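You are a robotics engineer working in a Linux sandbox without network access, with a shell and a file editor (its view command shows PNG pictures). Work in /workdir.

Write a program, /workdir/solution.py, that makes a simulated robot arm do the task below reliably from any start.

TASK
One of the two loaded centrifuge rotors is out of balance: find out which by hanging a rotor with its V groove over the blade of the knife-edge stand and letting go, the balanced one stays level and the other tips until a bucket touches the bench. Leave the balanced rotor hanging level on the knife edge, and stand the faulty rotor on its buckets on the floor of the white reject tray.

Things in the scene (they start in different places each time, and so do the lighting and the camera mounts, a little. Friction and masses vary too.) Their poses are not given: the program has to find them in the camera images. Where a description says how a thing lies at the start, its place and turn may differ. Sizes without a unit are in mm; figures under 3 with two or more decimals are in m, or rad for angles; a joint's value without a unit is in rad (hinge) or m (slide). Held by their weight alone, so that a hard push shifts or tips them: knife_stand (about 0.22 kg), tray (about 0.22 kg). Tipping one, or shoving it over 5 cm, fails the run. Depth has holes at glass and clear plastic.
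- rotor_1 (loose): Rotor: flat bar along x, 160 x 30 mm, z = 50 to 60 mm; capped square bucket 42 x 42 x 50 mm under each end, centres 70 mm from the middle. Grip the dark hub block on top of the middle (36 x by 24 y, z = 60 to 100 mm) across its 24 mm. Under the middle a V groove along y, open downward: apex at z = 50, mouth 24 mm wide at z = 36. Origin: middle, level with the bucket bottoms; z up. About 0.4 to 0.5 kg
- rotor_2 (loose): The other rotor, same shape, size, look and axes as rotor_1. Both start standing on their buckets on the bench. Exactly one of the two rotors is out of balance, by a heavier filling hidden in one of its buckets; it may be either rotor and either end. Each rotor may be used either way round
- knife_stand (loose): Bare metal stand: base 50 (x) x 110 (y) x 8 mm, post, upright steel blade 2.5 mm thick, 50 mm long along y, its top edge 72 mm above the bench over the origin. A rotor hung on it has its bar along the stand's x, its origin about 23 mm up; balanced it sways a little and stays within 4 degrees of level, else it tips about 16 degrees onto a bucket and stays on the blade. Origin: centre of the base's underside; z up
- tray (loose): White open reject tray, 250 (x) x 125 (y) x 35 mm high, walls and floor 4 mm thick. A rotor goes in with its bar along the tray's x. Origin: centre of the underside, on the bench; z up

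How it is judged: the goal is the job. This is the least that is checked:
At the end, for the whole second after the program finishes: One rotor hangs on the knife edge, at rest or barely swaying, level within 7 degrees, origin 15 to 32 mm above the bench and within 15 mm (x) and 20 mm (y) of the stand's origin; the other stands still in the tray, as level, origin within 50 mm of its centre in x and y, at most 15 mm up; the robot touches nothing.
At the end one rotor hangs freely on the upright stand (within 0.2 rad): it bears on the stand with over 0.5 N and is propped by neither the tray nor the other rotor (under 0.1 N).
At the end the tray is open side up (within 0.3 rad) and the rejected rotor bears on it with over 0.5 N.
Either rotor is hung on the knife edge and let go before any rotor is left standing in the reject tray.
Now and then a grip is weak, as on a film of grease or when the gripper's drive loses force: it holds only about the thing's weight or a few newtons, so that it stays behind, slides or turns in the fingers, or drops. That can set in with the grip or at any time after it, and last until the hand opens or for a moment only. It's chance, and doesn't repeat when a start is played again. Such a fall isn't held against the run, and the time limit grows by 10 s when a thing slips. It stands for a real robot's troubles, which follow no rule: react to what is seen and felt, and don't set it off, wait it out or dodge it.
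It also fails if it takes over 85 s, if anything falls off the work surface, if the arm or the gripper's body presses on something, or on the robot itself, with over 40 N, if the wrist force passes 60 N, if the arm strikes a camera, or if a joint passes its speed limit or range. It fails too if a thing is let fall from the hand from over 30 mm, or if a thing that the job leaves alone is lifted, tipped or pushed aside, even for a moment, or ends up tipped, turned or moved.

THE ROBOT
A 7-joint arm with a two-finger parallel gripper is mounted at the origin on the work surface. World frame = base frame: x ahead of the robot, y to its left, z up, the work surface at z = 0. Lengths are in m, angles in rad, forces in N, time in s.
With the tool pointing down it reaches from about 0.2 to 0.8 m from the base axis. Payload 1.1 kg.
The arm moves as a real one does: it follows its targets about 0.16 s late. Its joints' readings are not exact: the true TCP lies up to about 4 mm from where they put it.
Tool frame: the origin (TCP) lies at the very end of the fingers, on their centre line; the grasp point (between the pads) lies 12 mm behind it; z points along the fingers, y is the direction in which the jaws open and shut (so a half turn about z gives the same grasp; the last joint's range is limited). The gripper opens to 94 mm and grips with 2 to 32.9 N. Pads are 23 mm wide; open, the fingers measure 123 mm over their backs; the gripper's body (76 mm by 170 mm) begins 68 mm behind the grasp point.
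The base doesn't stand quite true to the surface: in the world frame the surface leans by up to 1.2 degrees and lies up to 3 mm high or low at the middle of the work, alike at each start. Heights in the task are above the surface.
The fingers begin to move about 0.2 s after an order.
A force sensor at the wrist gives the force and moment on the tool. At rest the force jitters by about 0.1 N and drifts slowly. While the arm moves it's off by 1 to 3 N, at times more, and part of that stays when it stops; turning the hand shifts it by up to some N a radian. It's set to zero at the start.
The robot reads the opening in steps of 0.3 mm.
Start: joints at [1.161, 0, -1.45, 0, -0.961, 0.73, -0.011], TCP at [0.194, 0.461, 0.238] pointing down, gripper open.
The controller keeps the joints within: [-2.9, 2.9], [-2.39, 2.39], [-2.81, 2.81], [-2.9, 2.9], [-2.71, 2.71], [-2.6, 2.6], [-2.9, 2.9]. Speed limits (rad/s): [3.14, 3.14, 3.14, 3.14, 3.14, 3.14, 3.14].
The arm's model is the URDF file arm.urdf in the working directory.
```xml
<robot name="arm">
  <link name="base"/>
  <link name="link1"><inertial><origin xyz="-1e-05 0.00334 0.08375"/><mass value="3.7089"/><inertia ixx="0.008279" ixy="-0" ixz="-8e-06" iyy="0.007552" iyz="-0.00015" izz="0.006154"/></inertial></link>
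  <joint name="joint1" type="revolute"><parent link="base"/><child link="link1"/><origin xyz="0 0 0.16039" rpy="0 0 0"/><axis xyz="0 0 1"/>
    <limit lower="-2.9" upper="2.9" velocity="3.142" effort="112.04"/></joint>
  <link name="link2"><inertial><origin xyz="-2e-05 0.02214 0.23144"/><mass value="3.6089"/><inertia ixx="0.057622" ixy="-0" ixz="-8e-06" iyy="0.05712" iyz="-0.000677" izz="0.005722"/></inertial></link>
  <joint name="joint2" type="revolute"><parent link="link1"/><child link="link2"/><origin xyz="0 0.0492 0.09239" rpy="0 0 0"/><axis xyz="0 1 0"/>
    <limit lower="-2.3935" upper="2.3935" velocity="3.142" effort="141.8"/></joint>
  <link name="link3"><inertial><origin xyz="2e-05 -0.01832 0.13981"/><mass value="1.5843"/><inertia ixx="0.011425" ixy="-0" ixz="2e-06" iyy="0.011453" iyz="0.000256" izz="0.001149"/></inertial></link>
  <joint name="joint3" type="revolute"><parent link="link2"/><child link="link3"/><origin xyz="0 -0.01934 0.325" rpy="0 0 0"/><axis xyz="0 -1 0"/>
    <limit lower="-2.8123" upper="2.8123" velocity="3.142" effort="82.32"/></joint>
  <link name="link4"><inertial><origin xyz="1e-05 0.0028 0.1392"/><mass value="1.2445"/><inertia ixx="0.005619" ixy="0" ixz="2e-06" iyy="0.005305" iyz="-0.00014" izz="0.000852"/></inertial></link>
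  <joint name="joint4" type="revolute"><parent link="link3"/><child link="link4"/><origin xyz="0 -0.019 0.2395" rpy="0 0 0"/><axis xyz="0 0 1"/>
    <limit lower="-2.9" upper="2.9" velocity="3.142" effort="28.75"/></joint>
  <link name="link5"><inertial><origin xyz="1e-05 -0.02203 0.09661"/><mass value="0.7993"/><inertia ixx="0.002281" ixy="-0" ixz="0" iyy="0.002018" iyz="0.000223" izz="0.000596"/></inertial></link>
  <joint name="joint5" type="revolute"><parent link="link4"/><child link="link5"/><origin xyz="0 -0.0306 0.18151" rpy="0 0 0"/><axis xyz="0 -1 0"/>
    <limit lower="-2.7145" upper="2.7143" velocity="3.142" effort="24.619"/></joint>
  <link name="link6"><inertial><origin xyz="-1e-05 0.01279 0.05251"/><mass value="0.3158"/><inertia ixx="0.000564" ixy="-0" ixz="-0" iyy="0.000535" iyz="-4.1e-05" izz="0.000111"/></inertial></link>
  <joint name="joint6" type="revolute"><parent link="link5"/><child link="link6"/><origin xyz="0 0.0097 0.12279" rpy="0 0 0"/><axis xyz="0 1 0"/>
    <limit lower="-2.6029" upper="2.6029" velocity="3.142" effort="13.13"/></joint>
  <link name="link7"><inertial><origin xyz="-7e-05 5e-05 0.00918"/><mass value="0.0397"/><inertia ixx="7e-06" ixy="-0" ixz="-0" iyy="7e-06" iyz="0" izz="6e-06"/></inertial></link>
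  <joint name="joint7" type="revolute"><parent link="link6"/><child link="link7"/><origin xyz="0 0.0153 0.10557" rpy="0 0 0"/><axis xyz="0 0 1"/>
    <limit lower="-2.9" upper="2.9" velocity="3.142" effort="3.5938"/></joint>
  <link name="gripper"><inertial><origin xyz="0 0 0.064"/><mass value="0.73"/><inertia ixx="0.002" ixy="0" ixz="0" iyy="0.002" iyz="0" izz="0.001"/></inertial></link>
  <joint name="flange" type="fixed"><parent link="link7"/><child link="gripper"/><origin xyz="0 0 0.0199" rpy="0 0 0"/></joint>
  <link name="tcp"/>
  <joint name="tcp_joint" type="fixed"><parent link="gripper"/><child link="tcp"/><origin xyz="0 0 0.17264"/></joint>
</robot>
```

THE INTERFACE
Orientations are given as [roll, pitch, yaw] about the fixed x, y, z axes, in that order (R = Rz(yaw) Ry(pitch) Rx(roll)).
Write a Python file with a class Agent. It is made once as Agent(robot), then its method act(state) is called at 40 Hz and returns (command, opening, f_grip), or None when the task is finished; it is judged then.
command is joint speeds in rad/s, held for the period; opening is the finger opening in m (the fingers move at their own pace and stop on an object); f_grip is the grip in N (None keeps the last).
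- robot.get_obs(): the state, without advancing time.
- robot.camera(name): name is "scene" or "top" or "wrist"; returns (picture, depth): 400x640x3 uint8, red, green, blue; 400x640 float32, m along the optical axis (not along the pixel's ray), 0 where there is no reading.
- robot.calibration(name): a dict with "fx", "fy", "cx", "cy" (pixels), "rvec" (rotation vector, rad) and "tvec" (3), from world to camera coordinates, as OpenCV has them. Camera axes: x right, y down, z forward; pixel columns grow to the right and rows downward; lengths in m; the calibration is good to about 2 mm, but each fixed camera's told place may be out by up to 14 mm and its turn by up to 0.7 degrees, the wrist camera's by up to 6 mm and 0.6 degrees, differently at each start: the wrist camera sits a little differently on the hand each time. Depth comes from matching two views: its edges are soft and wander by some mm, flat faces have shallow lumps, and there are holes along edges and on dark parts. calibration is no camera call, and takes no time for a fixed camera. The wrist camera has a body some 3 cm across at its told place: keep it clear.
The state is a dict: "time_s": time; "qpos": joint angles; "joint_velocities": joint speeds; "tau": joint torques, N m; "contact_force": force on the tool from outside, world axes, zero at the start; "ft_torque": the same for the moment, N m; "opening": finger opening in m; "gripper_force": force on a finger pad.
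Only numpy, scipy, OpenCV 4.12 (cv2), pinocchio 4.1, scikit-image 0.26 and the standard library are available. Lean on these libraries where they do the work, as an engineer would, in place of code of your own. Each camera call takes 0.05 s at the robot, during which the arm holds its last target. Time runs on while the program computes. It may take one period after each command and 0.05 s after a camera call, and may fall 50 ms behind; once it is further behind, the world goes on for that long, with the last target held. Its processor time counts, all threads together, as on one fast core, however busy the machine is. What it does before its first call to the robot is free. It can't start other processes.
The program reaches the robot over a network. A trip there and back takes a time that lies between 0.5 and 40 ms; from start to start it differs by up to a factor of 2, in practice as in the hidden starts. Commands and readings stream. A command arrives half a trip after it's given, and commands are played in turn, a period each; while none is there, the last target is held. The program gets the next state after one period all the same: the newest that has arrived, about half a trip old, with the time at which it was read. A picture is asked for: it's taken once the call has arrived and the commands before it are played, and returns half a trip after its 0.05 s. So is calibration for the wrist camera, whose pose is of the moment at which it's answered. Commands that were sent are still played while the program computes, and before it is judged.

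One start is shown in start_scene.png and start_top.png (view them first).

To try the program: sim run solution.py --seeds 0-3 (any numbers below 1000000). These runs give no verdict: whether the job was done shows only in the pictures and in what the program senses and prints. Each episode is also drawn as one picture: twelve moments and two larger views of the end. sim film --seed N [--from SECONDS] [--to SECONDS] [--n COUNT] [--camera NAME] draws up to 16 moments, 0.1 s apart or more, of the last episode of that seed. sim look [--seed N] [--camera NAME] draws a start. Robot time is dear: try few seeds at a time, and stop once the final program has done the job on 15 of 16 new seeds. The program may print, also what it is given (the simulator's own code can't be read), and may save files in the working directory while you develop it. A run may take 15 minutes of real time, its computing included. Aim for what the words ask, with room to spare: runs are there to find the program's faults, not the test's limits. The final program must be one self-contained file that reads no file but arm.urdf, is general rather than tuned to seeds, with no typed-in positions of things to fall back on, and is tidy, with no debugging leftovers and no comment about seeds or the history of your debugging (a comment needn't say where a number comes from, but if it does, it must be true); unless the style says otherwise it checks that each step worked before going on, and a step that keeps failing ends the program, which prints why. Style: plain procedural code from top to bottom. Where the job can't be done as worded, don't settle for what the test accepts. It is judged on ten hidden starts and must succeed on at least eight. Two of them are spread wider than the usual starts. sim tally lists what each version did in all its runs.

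View /workdir/start_scene.png

View /workdir/start_top.png

```bash
cd /workdir; ls -la; sim --help; sim run --help; sim look --help; sim film --help; nproc; cat arm.urdf | head -60
```

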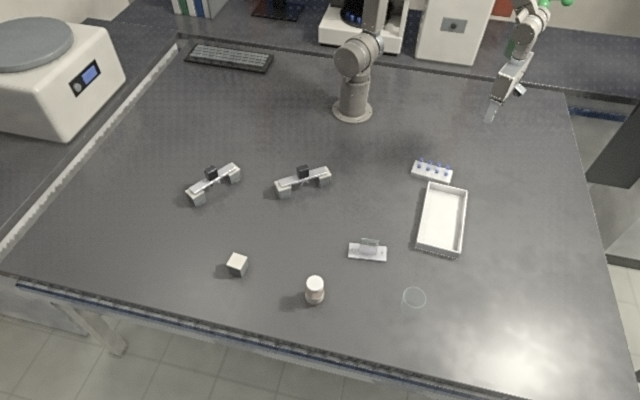

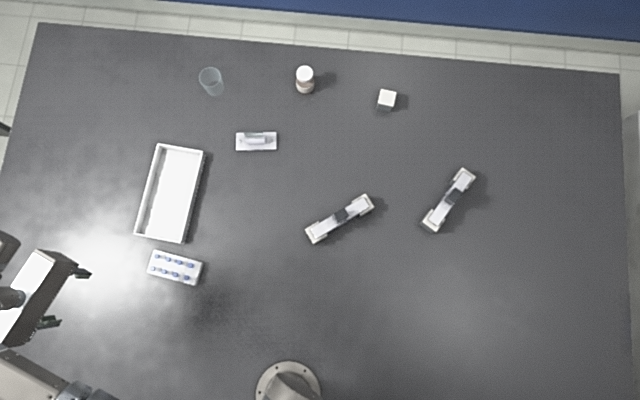

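```text
total 652
drwxr-xr-x  3 agent agent   4096 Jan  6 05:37 .
drwxr-xr-x 23 root  root    4096 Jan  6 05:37 ..
-rw-r--r--  1 agent agent   3451 Jan  1  1970 arm.urdf
drwxr-xr-x  2 agent agent   4096 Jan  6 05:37 pics
-rw-r--r--  1 agent agent 320842 Jan  1  1970 start_scene.png
-rw-r--r--  1 agent agent 325636 Jan  1  1970 start_top.png
usage: sim [-h] {run,look,film,tally} ...

positional arguments:
  {run,look,film,tally}

options:
  -h, --help            show this help message and exit
usage: sim run [-h] [--seeds SEEDS] [--film] program

positional arguments:
  program

options:
  -h, --help     show this help message and exit
  --seeds SEEDS
  --film
usage: sim look [-h] [--seed SEED] [--camera CAMERA]

options:
  -h, --help       show this help message and exit
  --seed SEED
  --camera CAMERA
usage: sim film [-h] [--seed SEED] [--from START] [--to STOP] [--n N]
                [--camera CAMERA]

options:
  -h, --help       show this help message and exit
  --seed SEED
  --from START
  --to STOP
  --n N
  --camera CAMERA
4
<robot name="arm">
  <link name="base"/>
  <link name="link1"><inertial><origin xyz="-1e-05 0.00334 0.08375"/><mass value="3.7089"/><inertia ixx="0.008279" ixy="-0" ixz="-8e-06" iyy="0.007552" iyz="-0.00015" izz="0.006154"/></inertial></link>
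  <joint name="joint1" type="revolute"><parent link="base"/><child link="link1"/><origin xyz="0 0 0.16039" rpy="0 0 0"/><axis xyz="0 0 1"/>
    <limit lower="-2.9" upper="2.9" velocity="3.142" effort="112.04"/></joint>
  <link name="link2"><inertial><origin xyz="-2e-05 0.02214 0.23144"/><mass value="3.6089"/><inertia ixx="0.057622" ixy="-0" ixz="-8e-06" iyy="0.05712" iyz="-0.000677" izz="0.005722"/></inertial></link>
  <joint name="joint2" type="revolute"><parent link="link1"/><child link="link2"/><origin xyz="0 0.0492 0.09239" rpy="0 0 0"/><axis xyz="0 1 0"/>
    <limit lower="-2.3935" upper="2.3935" velocity="3.142" effort="141.8"/></joint>
  <link name="link3"><inertial><origin xyz="2e-05 -0.01832 0.13981"/><mass value="1.5843"/><inertia ixx="0.011425" ixy="-0" ixz="2e-06" iyy="0.011453" iyz="0.000256" izz="0.001149"/></inertial></link>
  <joint name="joint3" type="revolute"><parent link="link2"/><child link="link3"/><origin xyz="0 -0.01934 0.325" rpy="0 0 0"/><axis xyz="0 -1 0"/>
    <limit lower="-2.8123" upper="2.8123" velocity="3.142" effort="82.32"/></joint>
  <link name="link4"><inertial><origin xyz="1e-05 0.0028 0.1392"/><mass value="1.2445"/><inertia ixx="0.005619" ixy="0" ixz="2e-06" iyy="0.005305" iyz="-0.00014" izz="0.000852"/></inertial></link>
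  <joint name="joint4" type="revolute"><parent link="link3"/><child link="link4"/><origin xyz="0 -0.019 0.2395" rpy="0 0 0"/><axis xyz="0 0 1"/>
    <limit lower="-2.9" upper="2.9" velocity="3.142" effort="28.75"/></joint>
  <link name="link5"><inertial><origin xyz="1e-05 -0.02203 0.09661"/><mass value="0.7993"/><inertia ixx="0.002281" ixy="-0" ixz="0" iyy="0.002018" iyz="0.000223" izz="0.000596"/></inertial></link>
  <joint name="joint5" type="revolute"><parent link="link4"/><child link="link5"/><origin xyz="0 -0.0306 0.18151" rpy="0 0 0"/><axis xyz="0 -1 0"/>
    <limit lower="-2.7145" upper="2.7143" velocity="3.142" effort="24.619"/></joint>
  <link name="link6"><inertial><origin xyz="-1e-05 0.01279 0.05251"/><mass value="0.3158"/><inertia ixx="0.000564" ixy="-0" ixz="-0" iyy="0.000535" iyz="-4.1e-05" izz="0.000111"/></inertial></link>
  <joint name="joint6" type="revolute"><parent link="link5"/><child link="link6"/><origin xyz="0 0.0097 0.12279" rpy="0 0 0"/><axis xyz="0 1 0"/>
    <limit lower="-2.6029" upper="2.6029" velocity="3.142" effort="13.13"/></joint>
  <link name="link7"><inertial><origin xyz="-7e-05 5e-05 0.00918"/><mass value="0.0397"/><inertia ixx="7e-06" ixy="-0" ixz="-0" iyy="7e-06" iyz="0" izz="6e-06"/></inertial></link>
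  <joint name="joint7" type="revolute"><parent link="link6"/><child link="link7"/><origin xyz="0 0.0153 0.10557" rpy="0 0 0"/><axis xyz="0 0 1"/>
    <limit lower="-2.9" upper="2.9" velocity="3.142" effort="3.5938"/></joint>
  <link name="gripper"><inertial><origin xyz="0 0 0.064"/><mass value="0.73"/><inertia ixx="0.002" ixy="0" ixz="0" iyy="0.002" iyz="0" izz="0.001"/></inertial></link>
  <joint name="flange" type="fixed"><parent link="link7"/><child link="gripper"/><origin xyz="0 0 0.0199" rpy="0 0 0"/></joint>
  <link name="tcp"/>
  <joint name="tcp_joint" type="fixed"><parent link="gripper"/><child link="tcp"/><origin xyz="0 0 0.17264"/></joint>
</robot>
```

```bash
cd /workdir; for s in 1 2 3 4 5 6; do sim look --seed $s --camera top; done; sim look --seed 1 --camera wrist; ls pics; sim tally; python3 -c "import matplotlib; print('mpl')"
```

```text
picture: /workdir/pics/look_1.png
picture: /workdir/pics/look_2.png
picture: /workdir/pics/look_3.png
picture: /workdir/pics/look_4.png
picture: /workdir/pics/look_5.png
picture: /workdir/pics/look_6.png
picture: /workdir/pics/look_7.png
look_1.png
look_2.png
look_3.png
look_4.png
look_5.png
look_6.png
look_7.png
no runs yet
Traceback (most recent call last):
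  File "<string>", line 1, in <module>
    import matplotlib; print('mpl')
    ^^^^^^^^^^^^^^^^^
ModuleNotFoundError: No module named 'matplotlib'
```

```bash
cd /workdir; python3 -c "
import cv2,numpy as np
I=[cv2.imread(f'pics/look_{i}.png') for i in range(1,8)];print([i.shape for i in I]);I.append(I[0]*0)
cv2.imwrite('/tmp/m.png',np.vstack([np.hstack(I[i:i+2]) for i in range(0,8,2)]))"
```

View /tmp/m.png

```text
[(400, 640, 3), (400, 640, 3), (400, 640, 3), (400, 640, 3), (400, 640, 3), (400, 640, 3), (400, 640, 3)]
```

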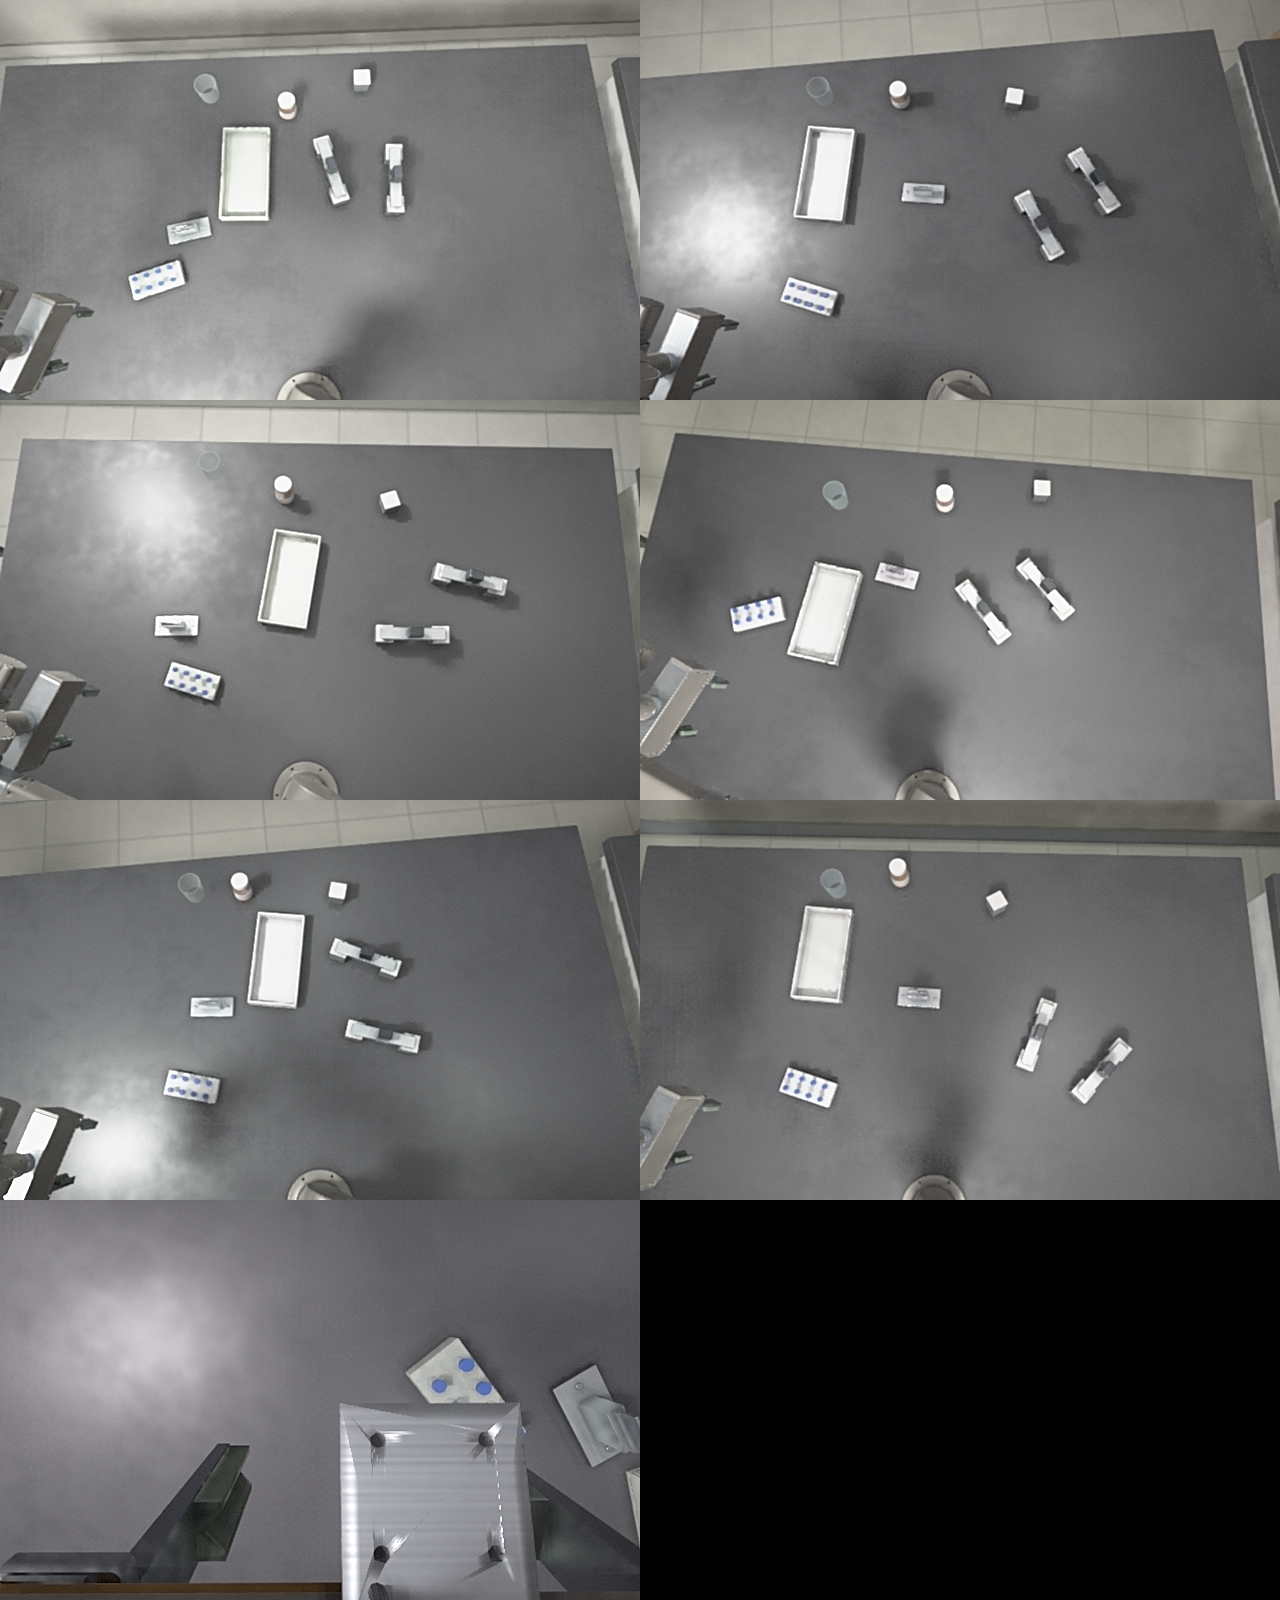

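```bash
cd /workdir; mkdir -p d; cat > probe.py <<'E'
import numpy as np, pickle, time
class Agent:
    def __init__(s, robot): s.r=robot
    def act(s, st):
        out={'st':st}
        for n in ('top','scene','wrist'):
            out[n]=(s.r.camera(n), s.r.calibration(n))
        out['top2']=(s.r.camera('top'), s.r.calibration('top'))
        pickle.dump(out,open('d/p_%d.pkl'%time.time_ns(),'wb'))
        print(st, out['wrist'][1], out['top'][1], out['scene'][1])
        return None
E
sim run probe.py --seeds 1-4; ls d
```

```text
seed 1: ran (1.5 s)
  peaks (forces smoothed over 0.04 s; joint_speed as a share of its limit): {'wrist_N': 0.02, 'joint_speed': 0.0}
  printed:
    {'time_s': 0.0, 'qpos': array([ 1.16150541e+00,  9.86368548e-04, -1.45152996e+00,  9.26417672e-05,
           -9.61321462e-01,  7.29599749e-01, -1.05025430e-02]), 'joint_velocities': array([-0.00172412, -0.00011397,  0.00228335,  0.00165114,  0.0015123 ,
            0.00184484,  0.00103819]), 'tau': array([-1.06538412e-01, -2.05131549e+01,  1.57954136e+01, -4.51068609e-01,
            1.34689076e+00,  1.72721521e-02,  1.44514962e-02]), 'contact_force': array([0., 0., 0.]), 'ft_torque': array([ 0.00224112, -0.00512759,  0.00151705]), 'gripper_force': 0.0, 'opening': 0.09387} {'fx': 360.20160838517603, 'fy': 360.20160838517603, 'cx': 316.24196729739083, 'cy': 201.85195216208882, 'rvec': array([-2.83965325,  0.57290136,  0.07025756]), 'tvec': array([0.02024722, 0.45240708, 0.51774973])} {'fx': 447.32942805101385, 'fy': 447.32942805101385, 'cx': 313.6970805959029, 'cy': 195.65640729296175, 'rvec': array([ 2.05107128, -2.13707816,  0.21898514]), 'tvec': array([0.00552072, 0.49987068, 1.08490267])} {'fx': 408.48591172758836, 'fy': 408.48591172758836, 'cx': 315.740570386421, 'cy': 197.78133484257026, 'rvec': array([ 1.66952656,  1.97227251, -0.70636413]), 'tvec': array([ 0.09328752, -0.36708065,  1.60084364])}
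seed 2: ran (1.5 s)
  peaks (forces smoothed over 0.04 s; joint_speed as a share of its limit): {'wrist_N': 0.02, 'joint_speed': 0.0}
  printed:
    {'time_s': 0.0, 'qpos': array([ 1.16151392e+00,  9.86584868e-04, -1.45152590e+00,  9.83432267e-05,
           -9.61328338e-01,  7.29604819e-01, -1.04983312e-02]), 'joint_velocities': array([ 0.00130251,  0.00070355,  0.001299  , -0.0016152 ,  0.00125936,
            0.00079936,  0.00040482]), 'tau': array([-1.08958861e-01, -2.05277300e+01,  1.57716813e+01, -4.70143861e-01,
            1.33709623e+00,  1.22512213e-02, -2.47542065e-03]), 'contact_force': array([0., 0., 0.]), 'ft_torque': array([ 0.00056442,  0.00294461, -0.00160375]), 'gripper_force': 0.0, 'opening': 0.09387} {'fx': 360.20160838517603, 'fy': 360.20160838517603, 'cx': 316.24196729739083, 'cy': 201.85195216208882, 'rvec': array([-2.83965325,  0.57290136,  0.07025756]), 'tvec': array([0.02024645, 0.45240633, 0.51775039])} {'fx': 447.32942805101385, 'fy': 447.32942805101385, 'cx': 313.6970805959029, 'cy': 195.65640729296175, 'rvec': array([ 1.99736995, -2.20680982,  0.24326847]), 'tvec': array([0.01678655, 0.52028056, 1.09465095])} {'fx': 408.48591172758836, 'fy': 408.48591172758836, 'cx': 315.740570386421, 'cy': 197.78133484257026, 'rvec': array([ 1.65499177,  2.00893836, -0.73143659]), 'tvec': array([ 0.12550458, -0.36940748,  1.62389847])}
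seed 3: ran (1.5 s)
  peaks (forces smoothed over 0.04 s; joint_speed as a share of its limit): {'wrist_N': 0.02, 'joint_speed': 0.0}
  printed:
    {'time_s': 0.0, 'qpos': array([ 1.16150779e+00,  9.85447712e-04, -1.45153221e+00,  9.76250098e-05,
           -9.61312956e-01,  7.29596419e-01, -1.04963383e-02]), 'joint_velocities': array([ 0.00023297,  0.00110794, -0.00033327, -0.00113814,  0.00026667,
           -0.00095716,  0.00013762]), 'tau': array([-9.28376415e-02, -2.05209491e+01,  1.57799715e+01, -4.84645307e-01,
            1.33668341e+00,  2.14677316e-02,  1.77654899e-02]), 'contact_force': array([0., 0., 0.]), 'ft_torque': array([-0.00149156, -0.00207354, -0.00317081]), 'gripper_force': 0.0, 'opening': 0.09387} {'fx': 360.20160838517603, 'fy': 360.20160838517603, 'cx': 316.24196729739083, 'cy': 201.85195216208882, 'rvec': array([-2.83965325,  0.57290136,  0.07025756]), 'tvec': array([0.02024838, 0.45240664, 0.51774919])} {'fx': 447.32942805101385, 'fy': 447.32942805101385, 'cx': 313.6970805959029, 'cy': 195.65640729296175, 'rvec': array([ 2.14032022, -2.09271816,  0.19138802]), 'tvec': array([-0.02920216,  0.49325132,  1.10912506])} {'fx': 408.48591172758836, 'fy': 408.48591172758836, 'cx': 315.740570386421, 'cy': 197.78133484257026, 'rvec': array([ 1.6603284 ,  2.00687299, -0.72772593]), 'tvec': array([ 0.13401032, -0.37260136,  1.62402947])}
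seed 4: ran (1.5 s)
  peaks (forces smoothed over 0.04 s; joint_speed as a share of its limit): {'wrist_N': 0.02, 'joint_speed': 0.0}
  printed:
    {'time_s': 0.0, 'qpos': array([ 1.16150690e+00,  9.86634622e-04, -1.45152768e+00,  1.02692573e-04,
           -9.61320143e-01,  7.29595988e-01, -1.05100529e-02]), 'joint_velocities': array([-0.00056719, -0.00093622, -0.00086959,  0.00036181,  0.00105252,
           -0.00012089,  0.0001323 ]), 'tau': array([-1.03260443e-01, -2.05405808e+01,  1.57741688e+01, -4.67231856e-01,
            1.32945990e+00,  3.31554660e-02, -6.32208145e-03]), 'contact_force': array([0., 0., 0.]), 'ft_torque': array([ 0.00588952, -0.0042301 ,  0.00632467]), 'gripper_force': 0.0, 'opening': 0.09387} {'fx': 360.20160838517603, 'fy': 360.20160838517603, 'cx': 316.24196729739083, 'cy': 201.85195216208882, 'rvec': array([-2.83965325,  0.57290136,  0.07025756]), 'tvec': array([0.02024664, 0.45240742, 0.51774996])} {'fx': 447.32942805101385, 'fy': 447.32942805101385, 'cx': 313.6970805959029, 'cy': 195.65640729296175, 'rvec': array([ 2.17506837, -2.01332359,  0.22435047]), 'tvec': array([-0.05736617,  0.4993529 ,  1.08449492])} {'fx': 408.48591172758836, 'fy': 408.48591172758836, 'cx': 315.740570386421, 'cy': 197.78133484257026, 'rvec': array([ 1.65289692,  1.97905406, -0.7442421 ]), 'tvec': array([ 0.09486922, -0.32752603,  1.63971482])}
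4 run
p_1799215834691441136.pkl
p_1799215834789994953.pkl
p_1799215834796440812.pkl
p_1799215834879719956.pkl
```

```bash
cd /workdir; cat > an.py <<'E'
import numpy as np, pickle, glob, cv2, pinocchio as pin
np.set_printoptions(precision=4,suppress=True,linewidth=160)
def cloud(d,c):
    R=cv2.Rodrigues(c['rvec'])[0]; v,u=np.mgrid[:400,:640]
    P=np.dstack([(u-c['cx'])/c['fx']*d,(v-c['cy'])/c['fy']*d,d])
    return (P-c['tvec'])@R
def col(h,d,lo=-.01,hi=.11):
    im=cv2.applyColorMap(np.clip((h-lo)/(hi-lo)*255,0,255).astype(np.uint8),cv2.COLORMAP_TURBO); im[d==0]=0; return im
if __name__=='__main__':
  m=pin.buildModelFromUrdf('arm.urdf');D=m.createData()
  rows=[]
  for f in sorted(glob.glob('d/p_*')):
    o=pickle.load(open(f,'rb'))
    pin.framesForwardKinematics(m,D,o['st']['qpos']);T=D.oMf[m.getFrameId('tcp')]
    r=[]
    for n in ('top','scene','wrist'):
        (im,d),c=o[n];P=cloud(d,c);R=cv2.Rodrigues(c['rvec'])[0];C=-R.T@c['tvec']
        k=(d>0)&(abs(P[...,2])<.04)&(P[...,0]>.1)&(P[...,0]<.8)&(abs(P[...,1])<.6)
        Q=P[k];A=np.c_[Q[:,:2],np.ones(len(Q))];w=np.ones(len(Q),bool)
        for t in (.01,.005,.004,.003): p=np.linalg.lstsq(A[w],Q[w,2],rcond=None)[0];w=abs(A@p-Q[:,2])<t
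        print(n,C,p,(A@p-Q[:,2])[w].std(),w.mean())
        h=P[...,2]-P[...,:2]@p[:2]-p[2]
        r.append(col(h,d))
    print(T.rotation,T.translation);print(T.rotation.T@(C-T.translation));print(T.rotation.T@R.T)
    rows.append(np.hstack(r))
  cv2.imwrite('/tmp/m.png',np.vstack(rows))
E
python3 an.py
```

View /tmp/m.png

```text
top [ 0.2627 -0.0162  1.1832] [0.0014 0.0094 0.0024] 0.0016203042074655642 0.6335671648294192
scene [1.326  0.1315 1.0068] [-0.0027  0.0182 -0.0057] 0.00163766614854537 0.5754098088389165
wrist [0.2004 0.5296 0.3905] [ 0.0012  0.0097 -0.0025] 0.0008590458797934205 0.9629662894437458
[[-0.3883 -0.9215 -0.0008]
 [-0.9215  0.3883 -0.0017]
 [ 0.0019  0.0001 -1.    ]] [0.1939 0.4604 0.2377]
[-0.0661  0.021  -0.1529]
[[-0.0007  0.9697  0.2443]
 [-1.     -0.0005 -0.0012]
 [-0.001  -0.2443  0.9697]]
top [ 0.2442 -0.0292  1.1689] [-0.0079  0.0173 -0.0086] 0.0016305396589695682 0.6241265332246158
scene [1.3154 0.0999 0.9828] [-0.0012  0.0132 -0.0062] 0.0016346282854701982 0.5845052292839903
wrist [0.2004 0.5296 0.3905] [-0.0064  0.0092  0.0025] 0.0008617160688628544 0.914910359201208
[[-0.3883 -0.9215 -0.0008]
 [-0.9215  0.3883 -0.0017]
 [ 0.0018  0.0001 -1.    ]] [0.1939 0.4604 0.2377]
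[-0.0661  0.021  -0.1529]
[[-0.0007  0.9697  0.2443]
 [-1.     -0.0005 -0.0012]
 [-0.001  -0.2443  0.9697]]
top [ 0.2748 -0.0325  1.1823] [-0.0065 -0.0006  0.0082] 0.0016230703994613192 0.6345955670445217
scene [1.3278 0.1178 1.0086] [-0.0024  0.0023 -0.0042] 0.001649344989924652 0.5620651592186245
wrist [0.2004 0.5296 0.3905] [-0.0088  0.0103  0.0045] 0.0008433115784070539 0.9612417521091622
[[-0.3883 -0.9215 -0.0008]
 [-0.9215  0.3883 -0.0016]
 [ 0.0018  0.0001 -1.    ]] [0.1939 0.4604 0.2377]
[-0.0661  0.021  -0.1529]
[[-0.0007  0.9697  0.2443]
 [-1.     -0.0005 -0.0012]
 [-0.001  -0.2443  0.9697]]
top [ 0.2469 -0.0435  1.1687] [-0.0083  0.0081 -0.0048] 0.0016265495381601145 0.6339110315624045
scene [1.3246 0.1404 1.0152] [-0.0108  0.0074  0.0187] 0.0016383624003009094 0.5975499092558983
wrist [0.2004 0.5296 0.3905] [-0.0032  0.0034  0.0003] 0.0012176177614408017 0.8417784486603314
[[-0.3883 -0.9215 -0.0008]
 [-0.9215  0.3883 -0.0016]
 [ 0.0018  0.0001 -1.    ]] [0.1939 0.4604 0.2377]
[-0.0661  0.021  -0.1529]
[[-0.0007  0.9697  0.2443]
 [-1.     -0.0004 -0.0012]
 [-0.001  -0.2443  0.9697]]
```

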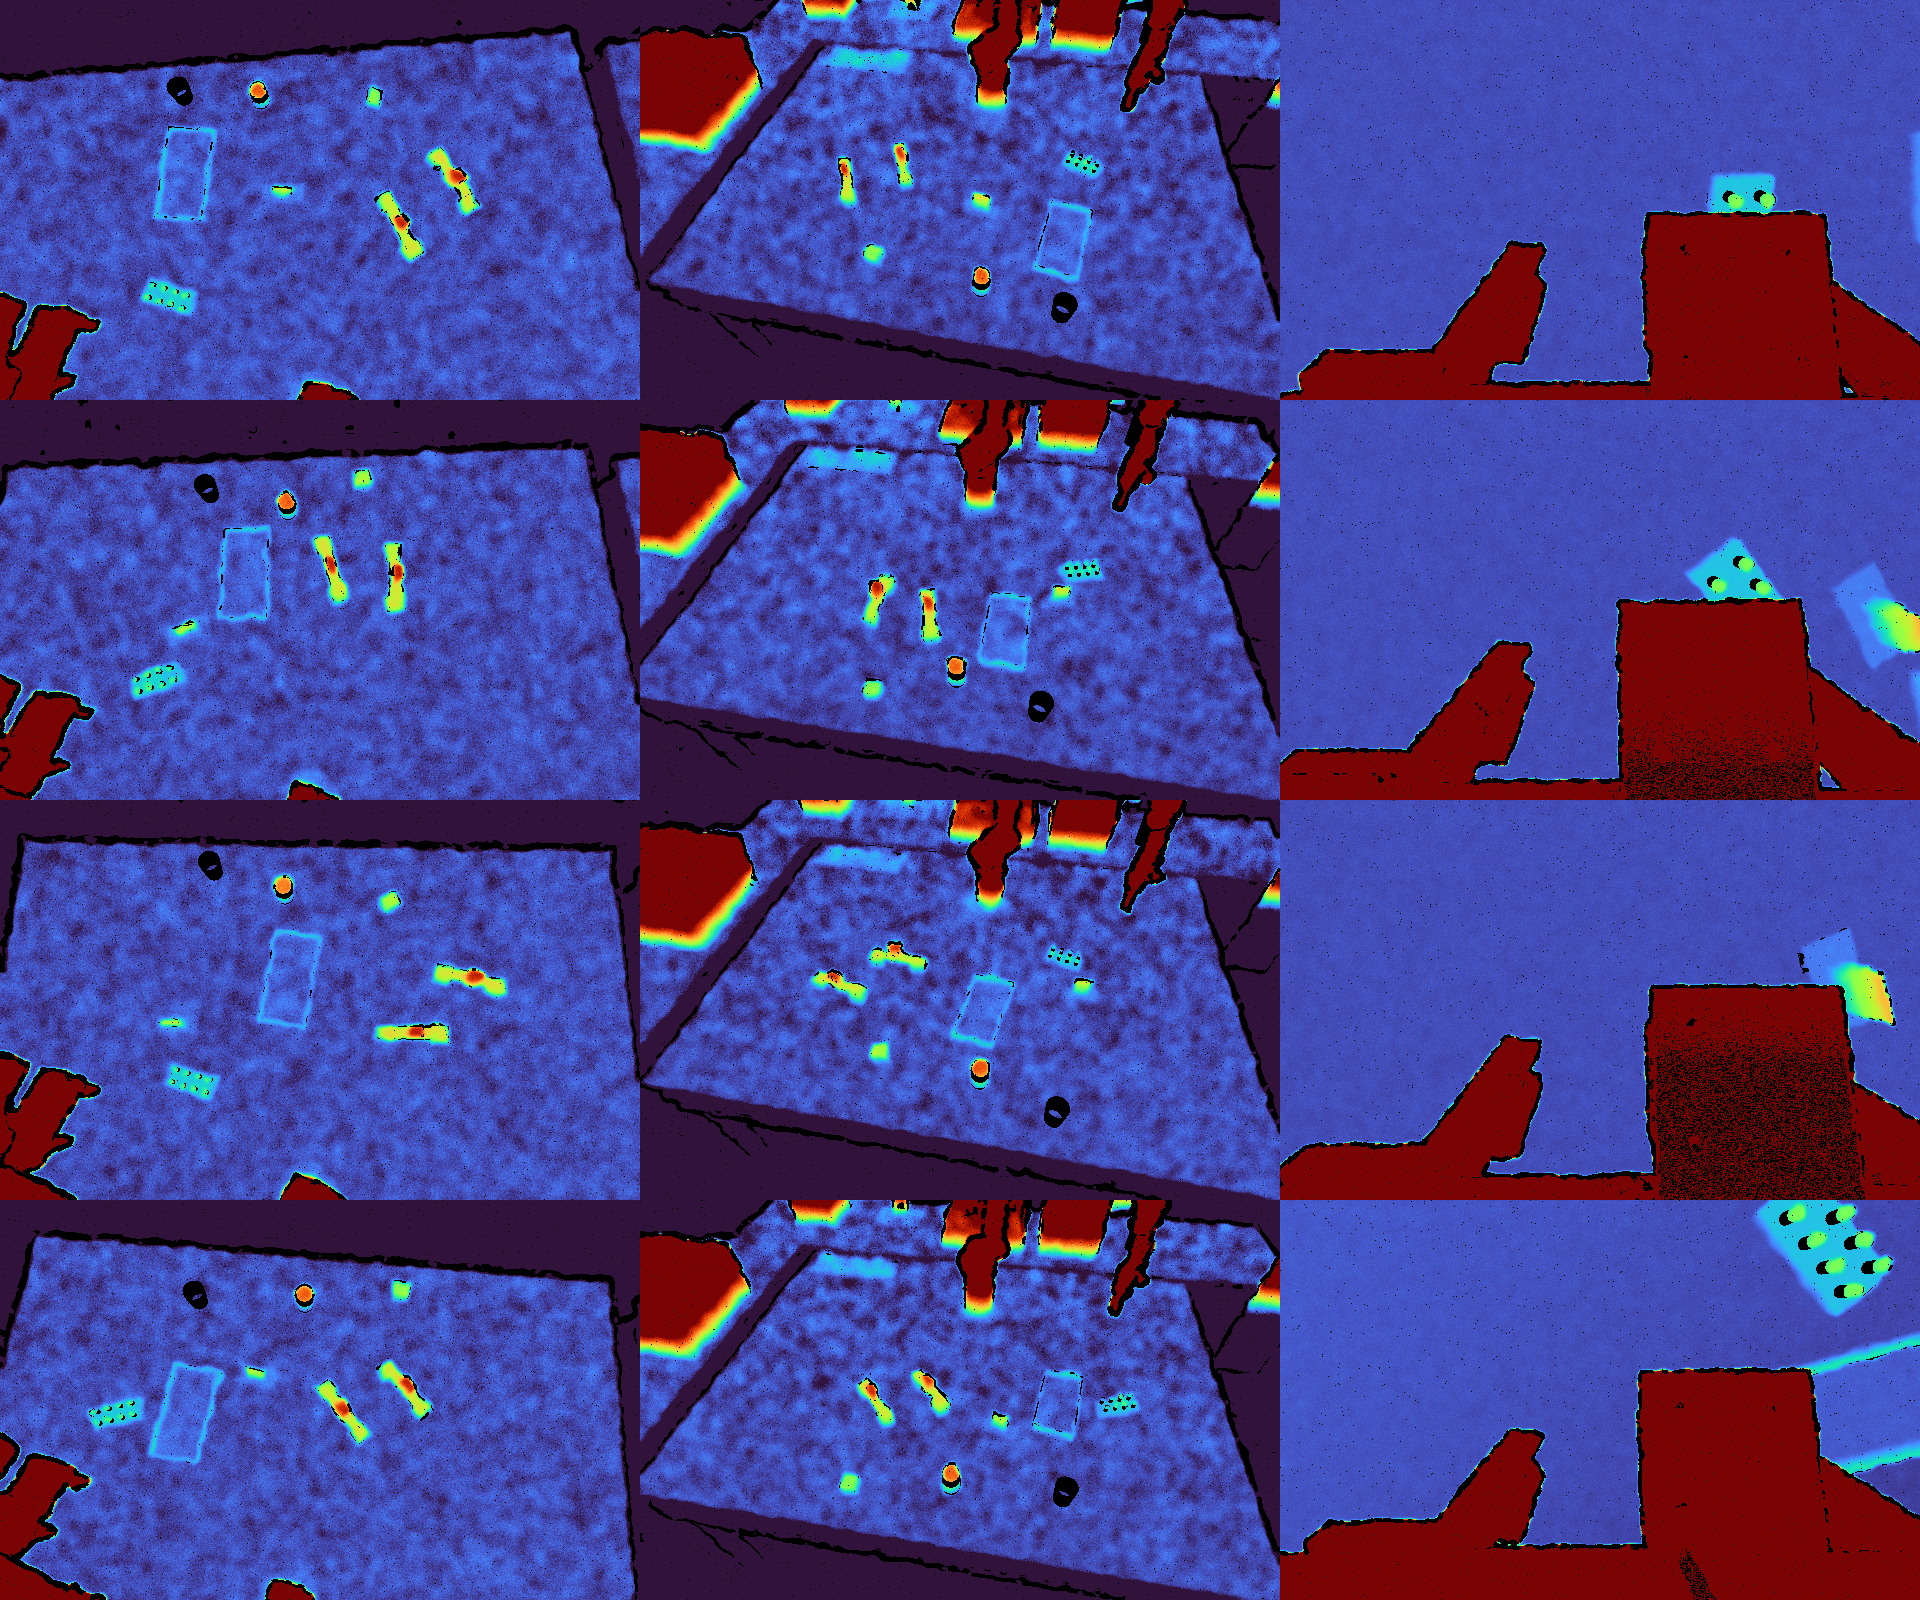

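```bash
cd /workdir; sim run probe.py --seeds 5-12 | grep -c ran; cat > an2.py <<'E'
from an import *
from scipy import ndimage as ni
CELL=.003;X0,Y0=0.05,-.7;NX,NY=280,467
rows=[]
for f in sorted(glob.glob('d/p_*')):
    o=pickle.load(open(f,'rb'))
    (im,d),c=o['top'];P=cloud(d,c)
    k=(d>0)&(abs(P[...,2])<.04)&(P[...,0]>.1)&(P[...,0]<.8)&(abs(P[...,1])<.6)
    Q=P[k];A=np.c_[Q[:,:2],np.ones(len(Q))];w=np.ones(len(Q),bool)
    for t in (.01,.005,.004,.003): p=np.linalg.lstsq(A[w],Q[w,2],rcond=None)[0];w=abs(A@p-Q[:,2])<t
    h=P[...,2]-P[...,:2]@p[:2]-p[2]
    d2=o['top2'][0][1];kk=k&(d2>0);print((d-d2)[kk].std(),h[kk&(abs(h)<.01)].std())
    i=((P[...,0]-X0)/CELL).round().astype(int);j=((P[...,1]-Y0)/CELL).round().astype(int)
    k=(d>0)&(i>=0)&(i<NX)&(j>=0)&(j<NY)&(h<.15)
    H=np.full((NX,NY),-1.);np.maximum.at(H,(i[k],j[k]),h[k])
    rows.append(cv2.resize(col(H,H>-1)[::-1,::-1],None,fx=1.4,fy=1.4,interpolation=0))
cv2.imwrite('/tmp/m.png',np.vstack([np.hstack(rows[i:i+3]) for i in range(0,12,3)]))
E
python3 an2.py
```

View /tmp/m.png

```text
8
0.0038471534 0.003185989828380816
0.003913664 0.0032262762467159924
0.0038041822 0.003190334438973375
0.003941435 0.0031676475661137405
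0.0037189971 0.00308520876223014
0.003758966 0.0031052196289008322
0.003700138 0.003028628052040915
0.0038816605 0.0031490337112740486
0.0038344495 0.0031542134301946515
0.0038358525 0.0031860133978273133
0.003936905 0.0032522728097270684
0.0037955607 0.0031511100976127767
```

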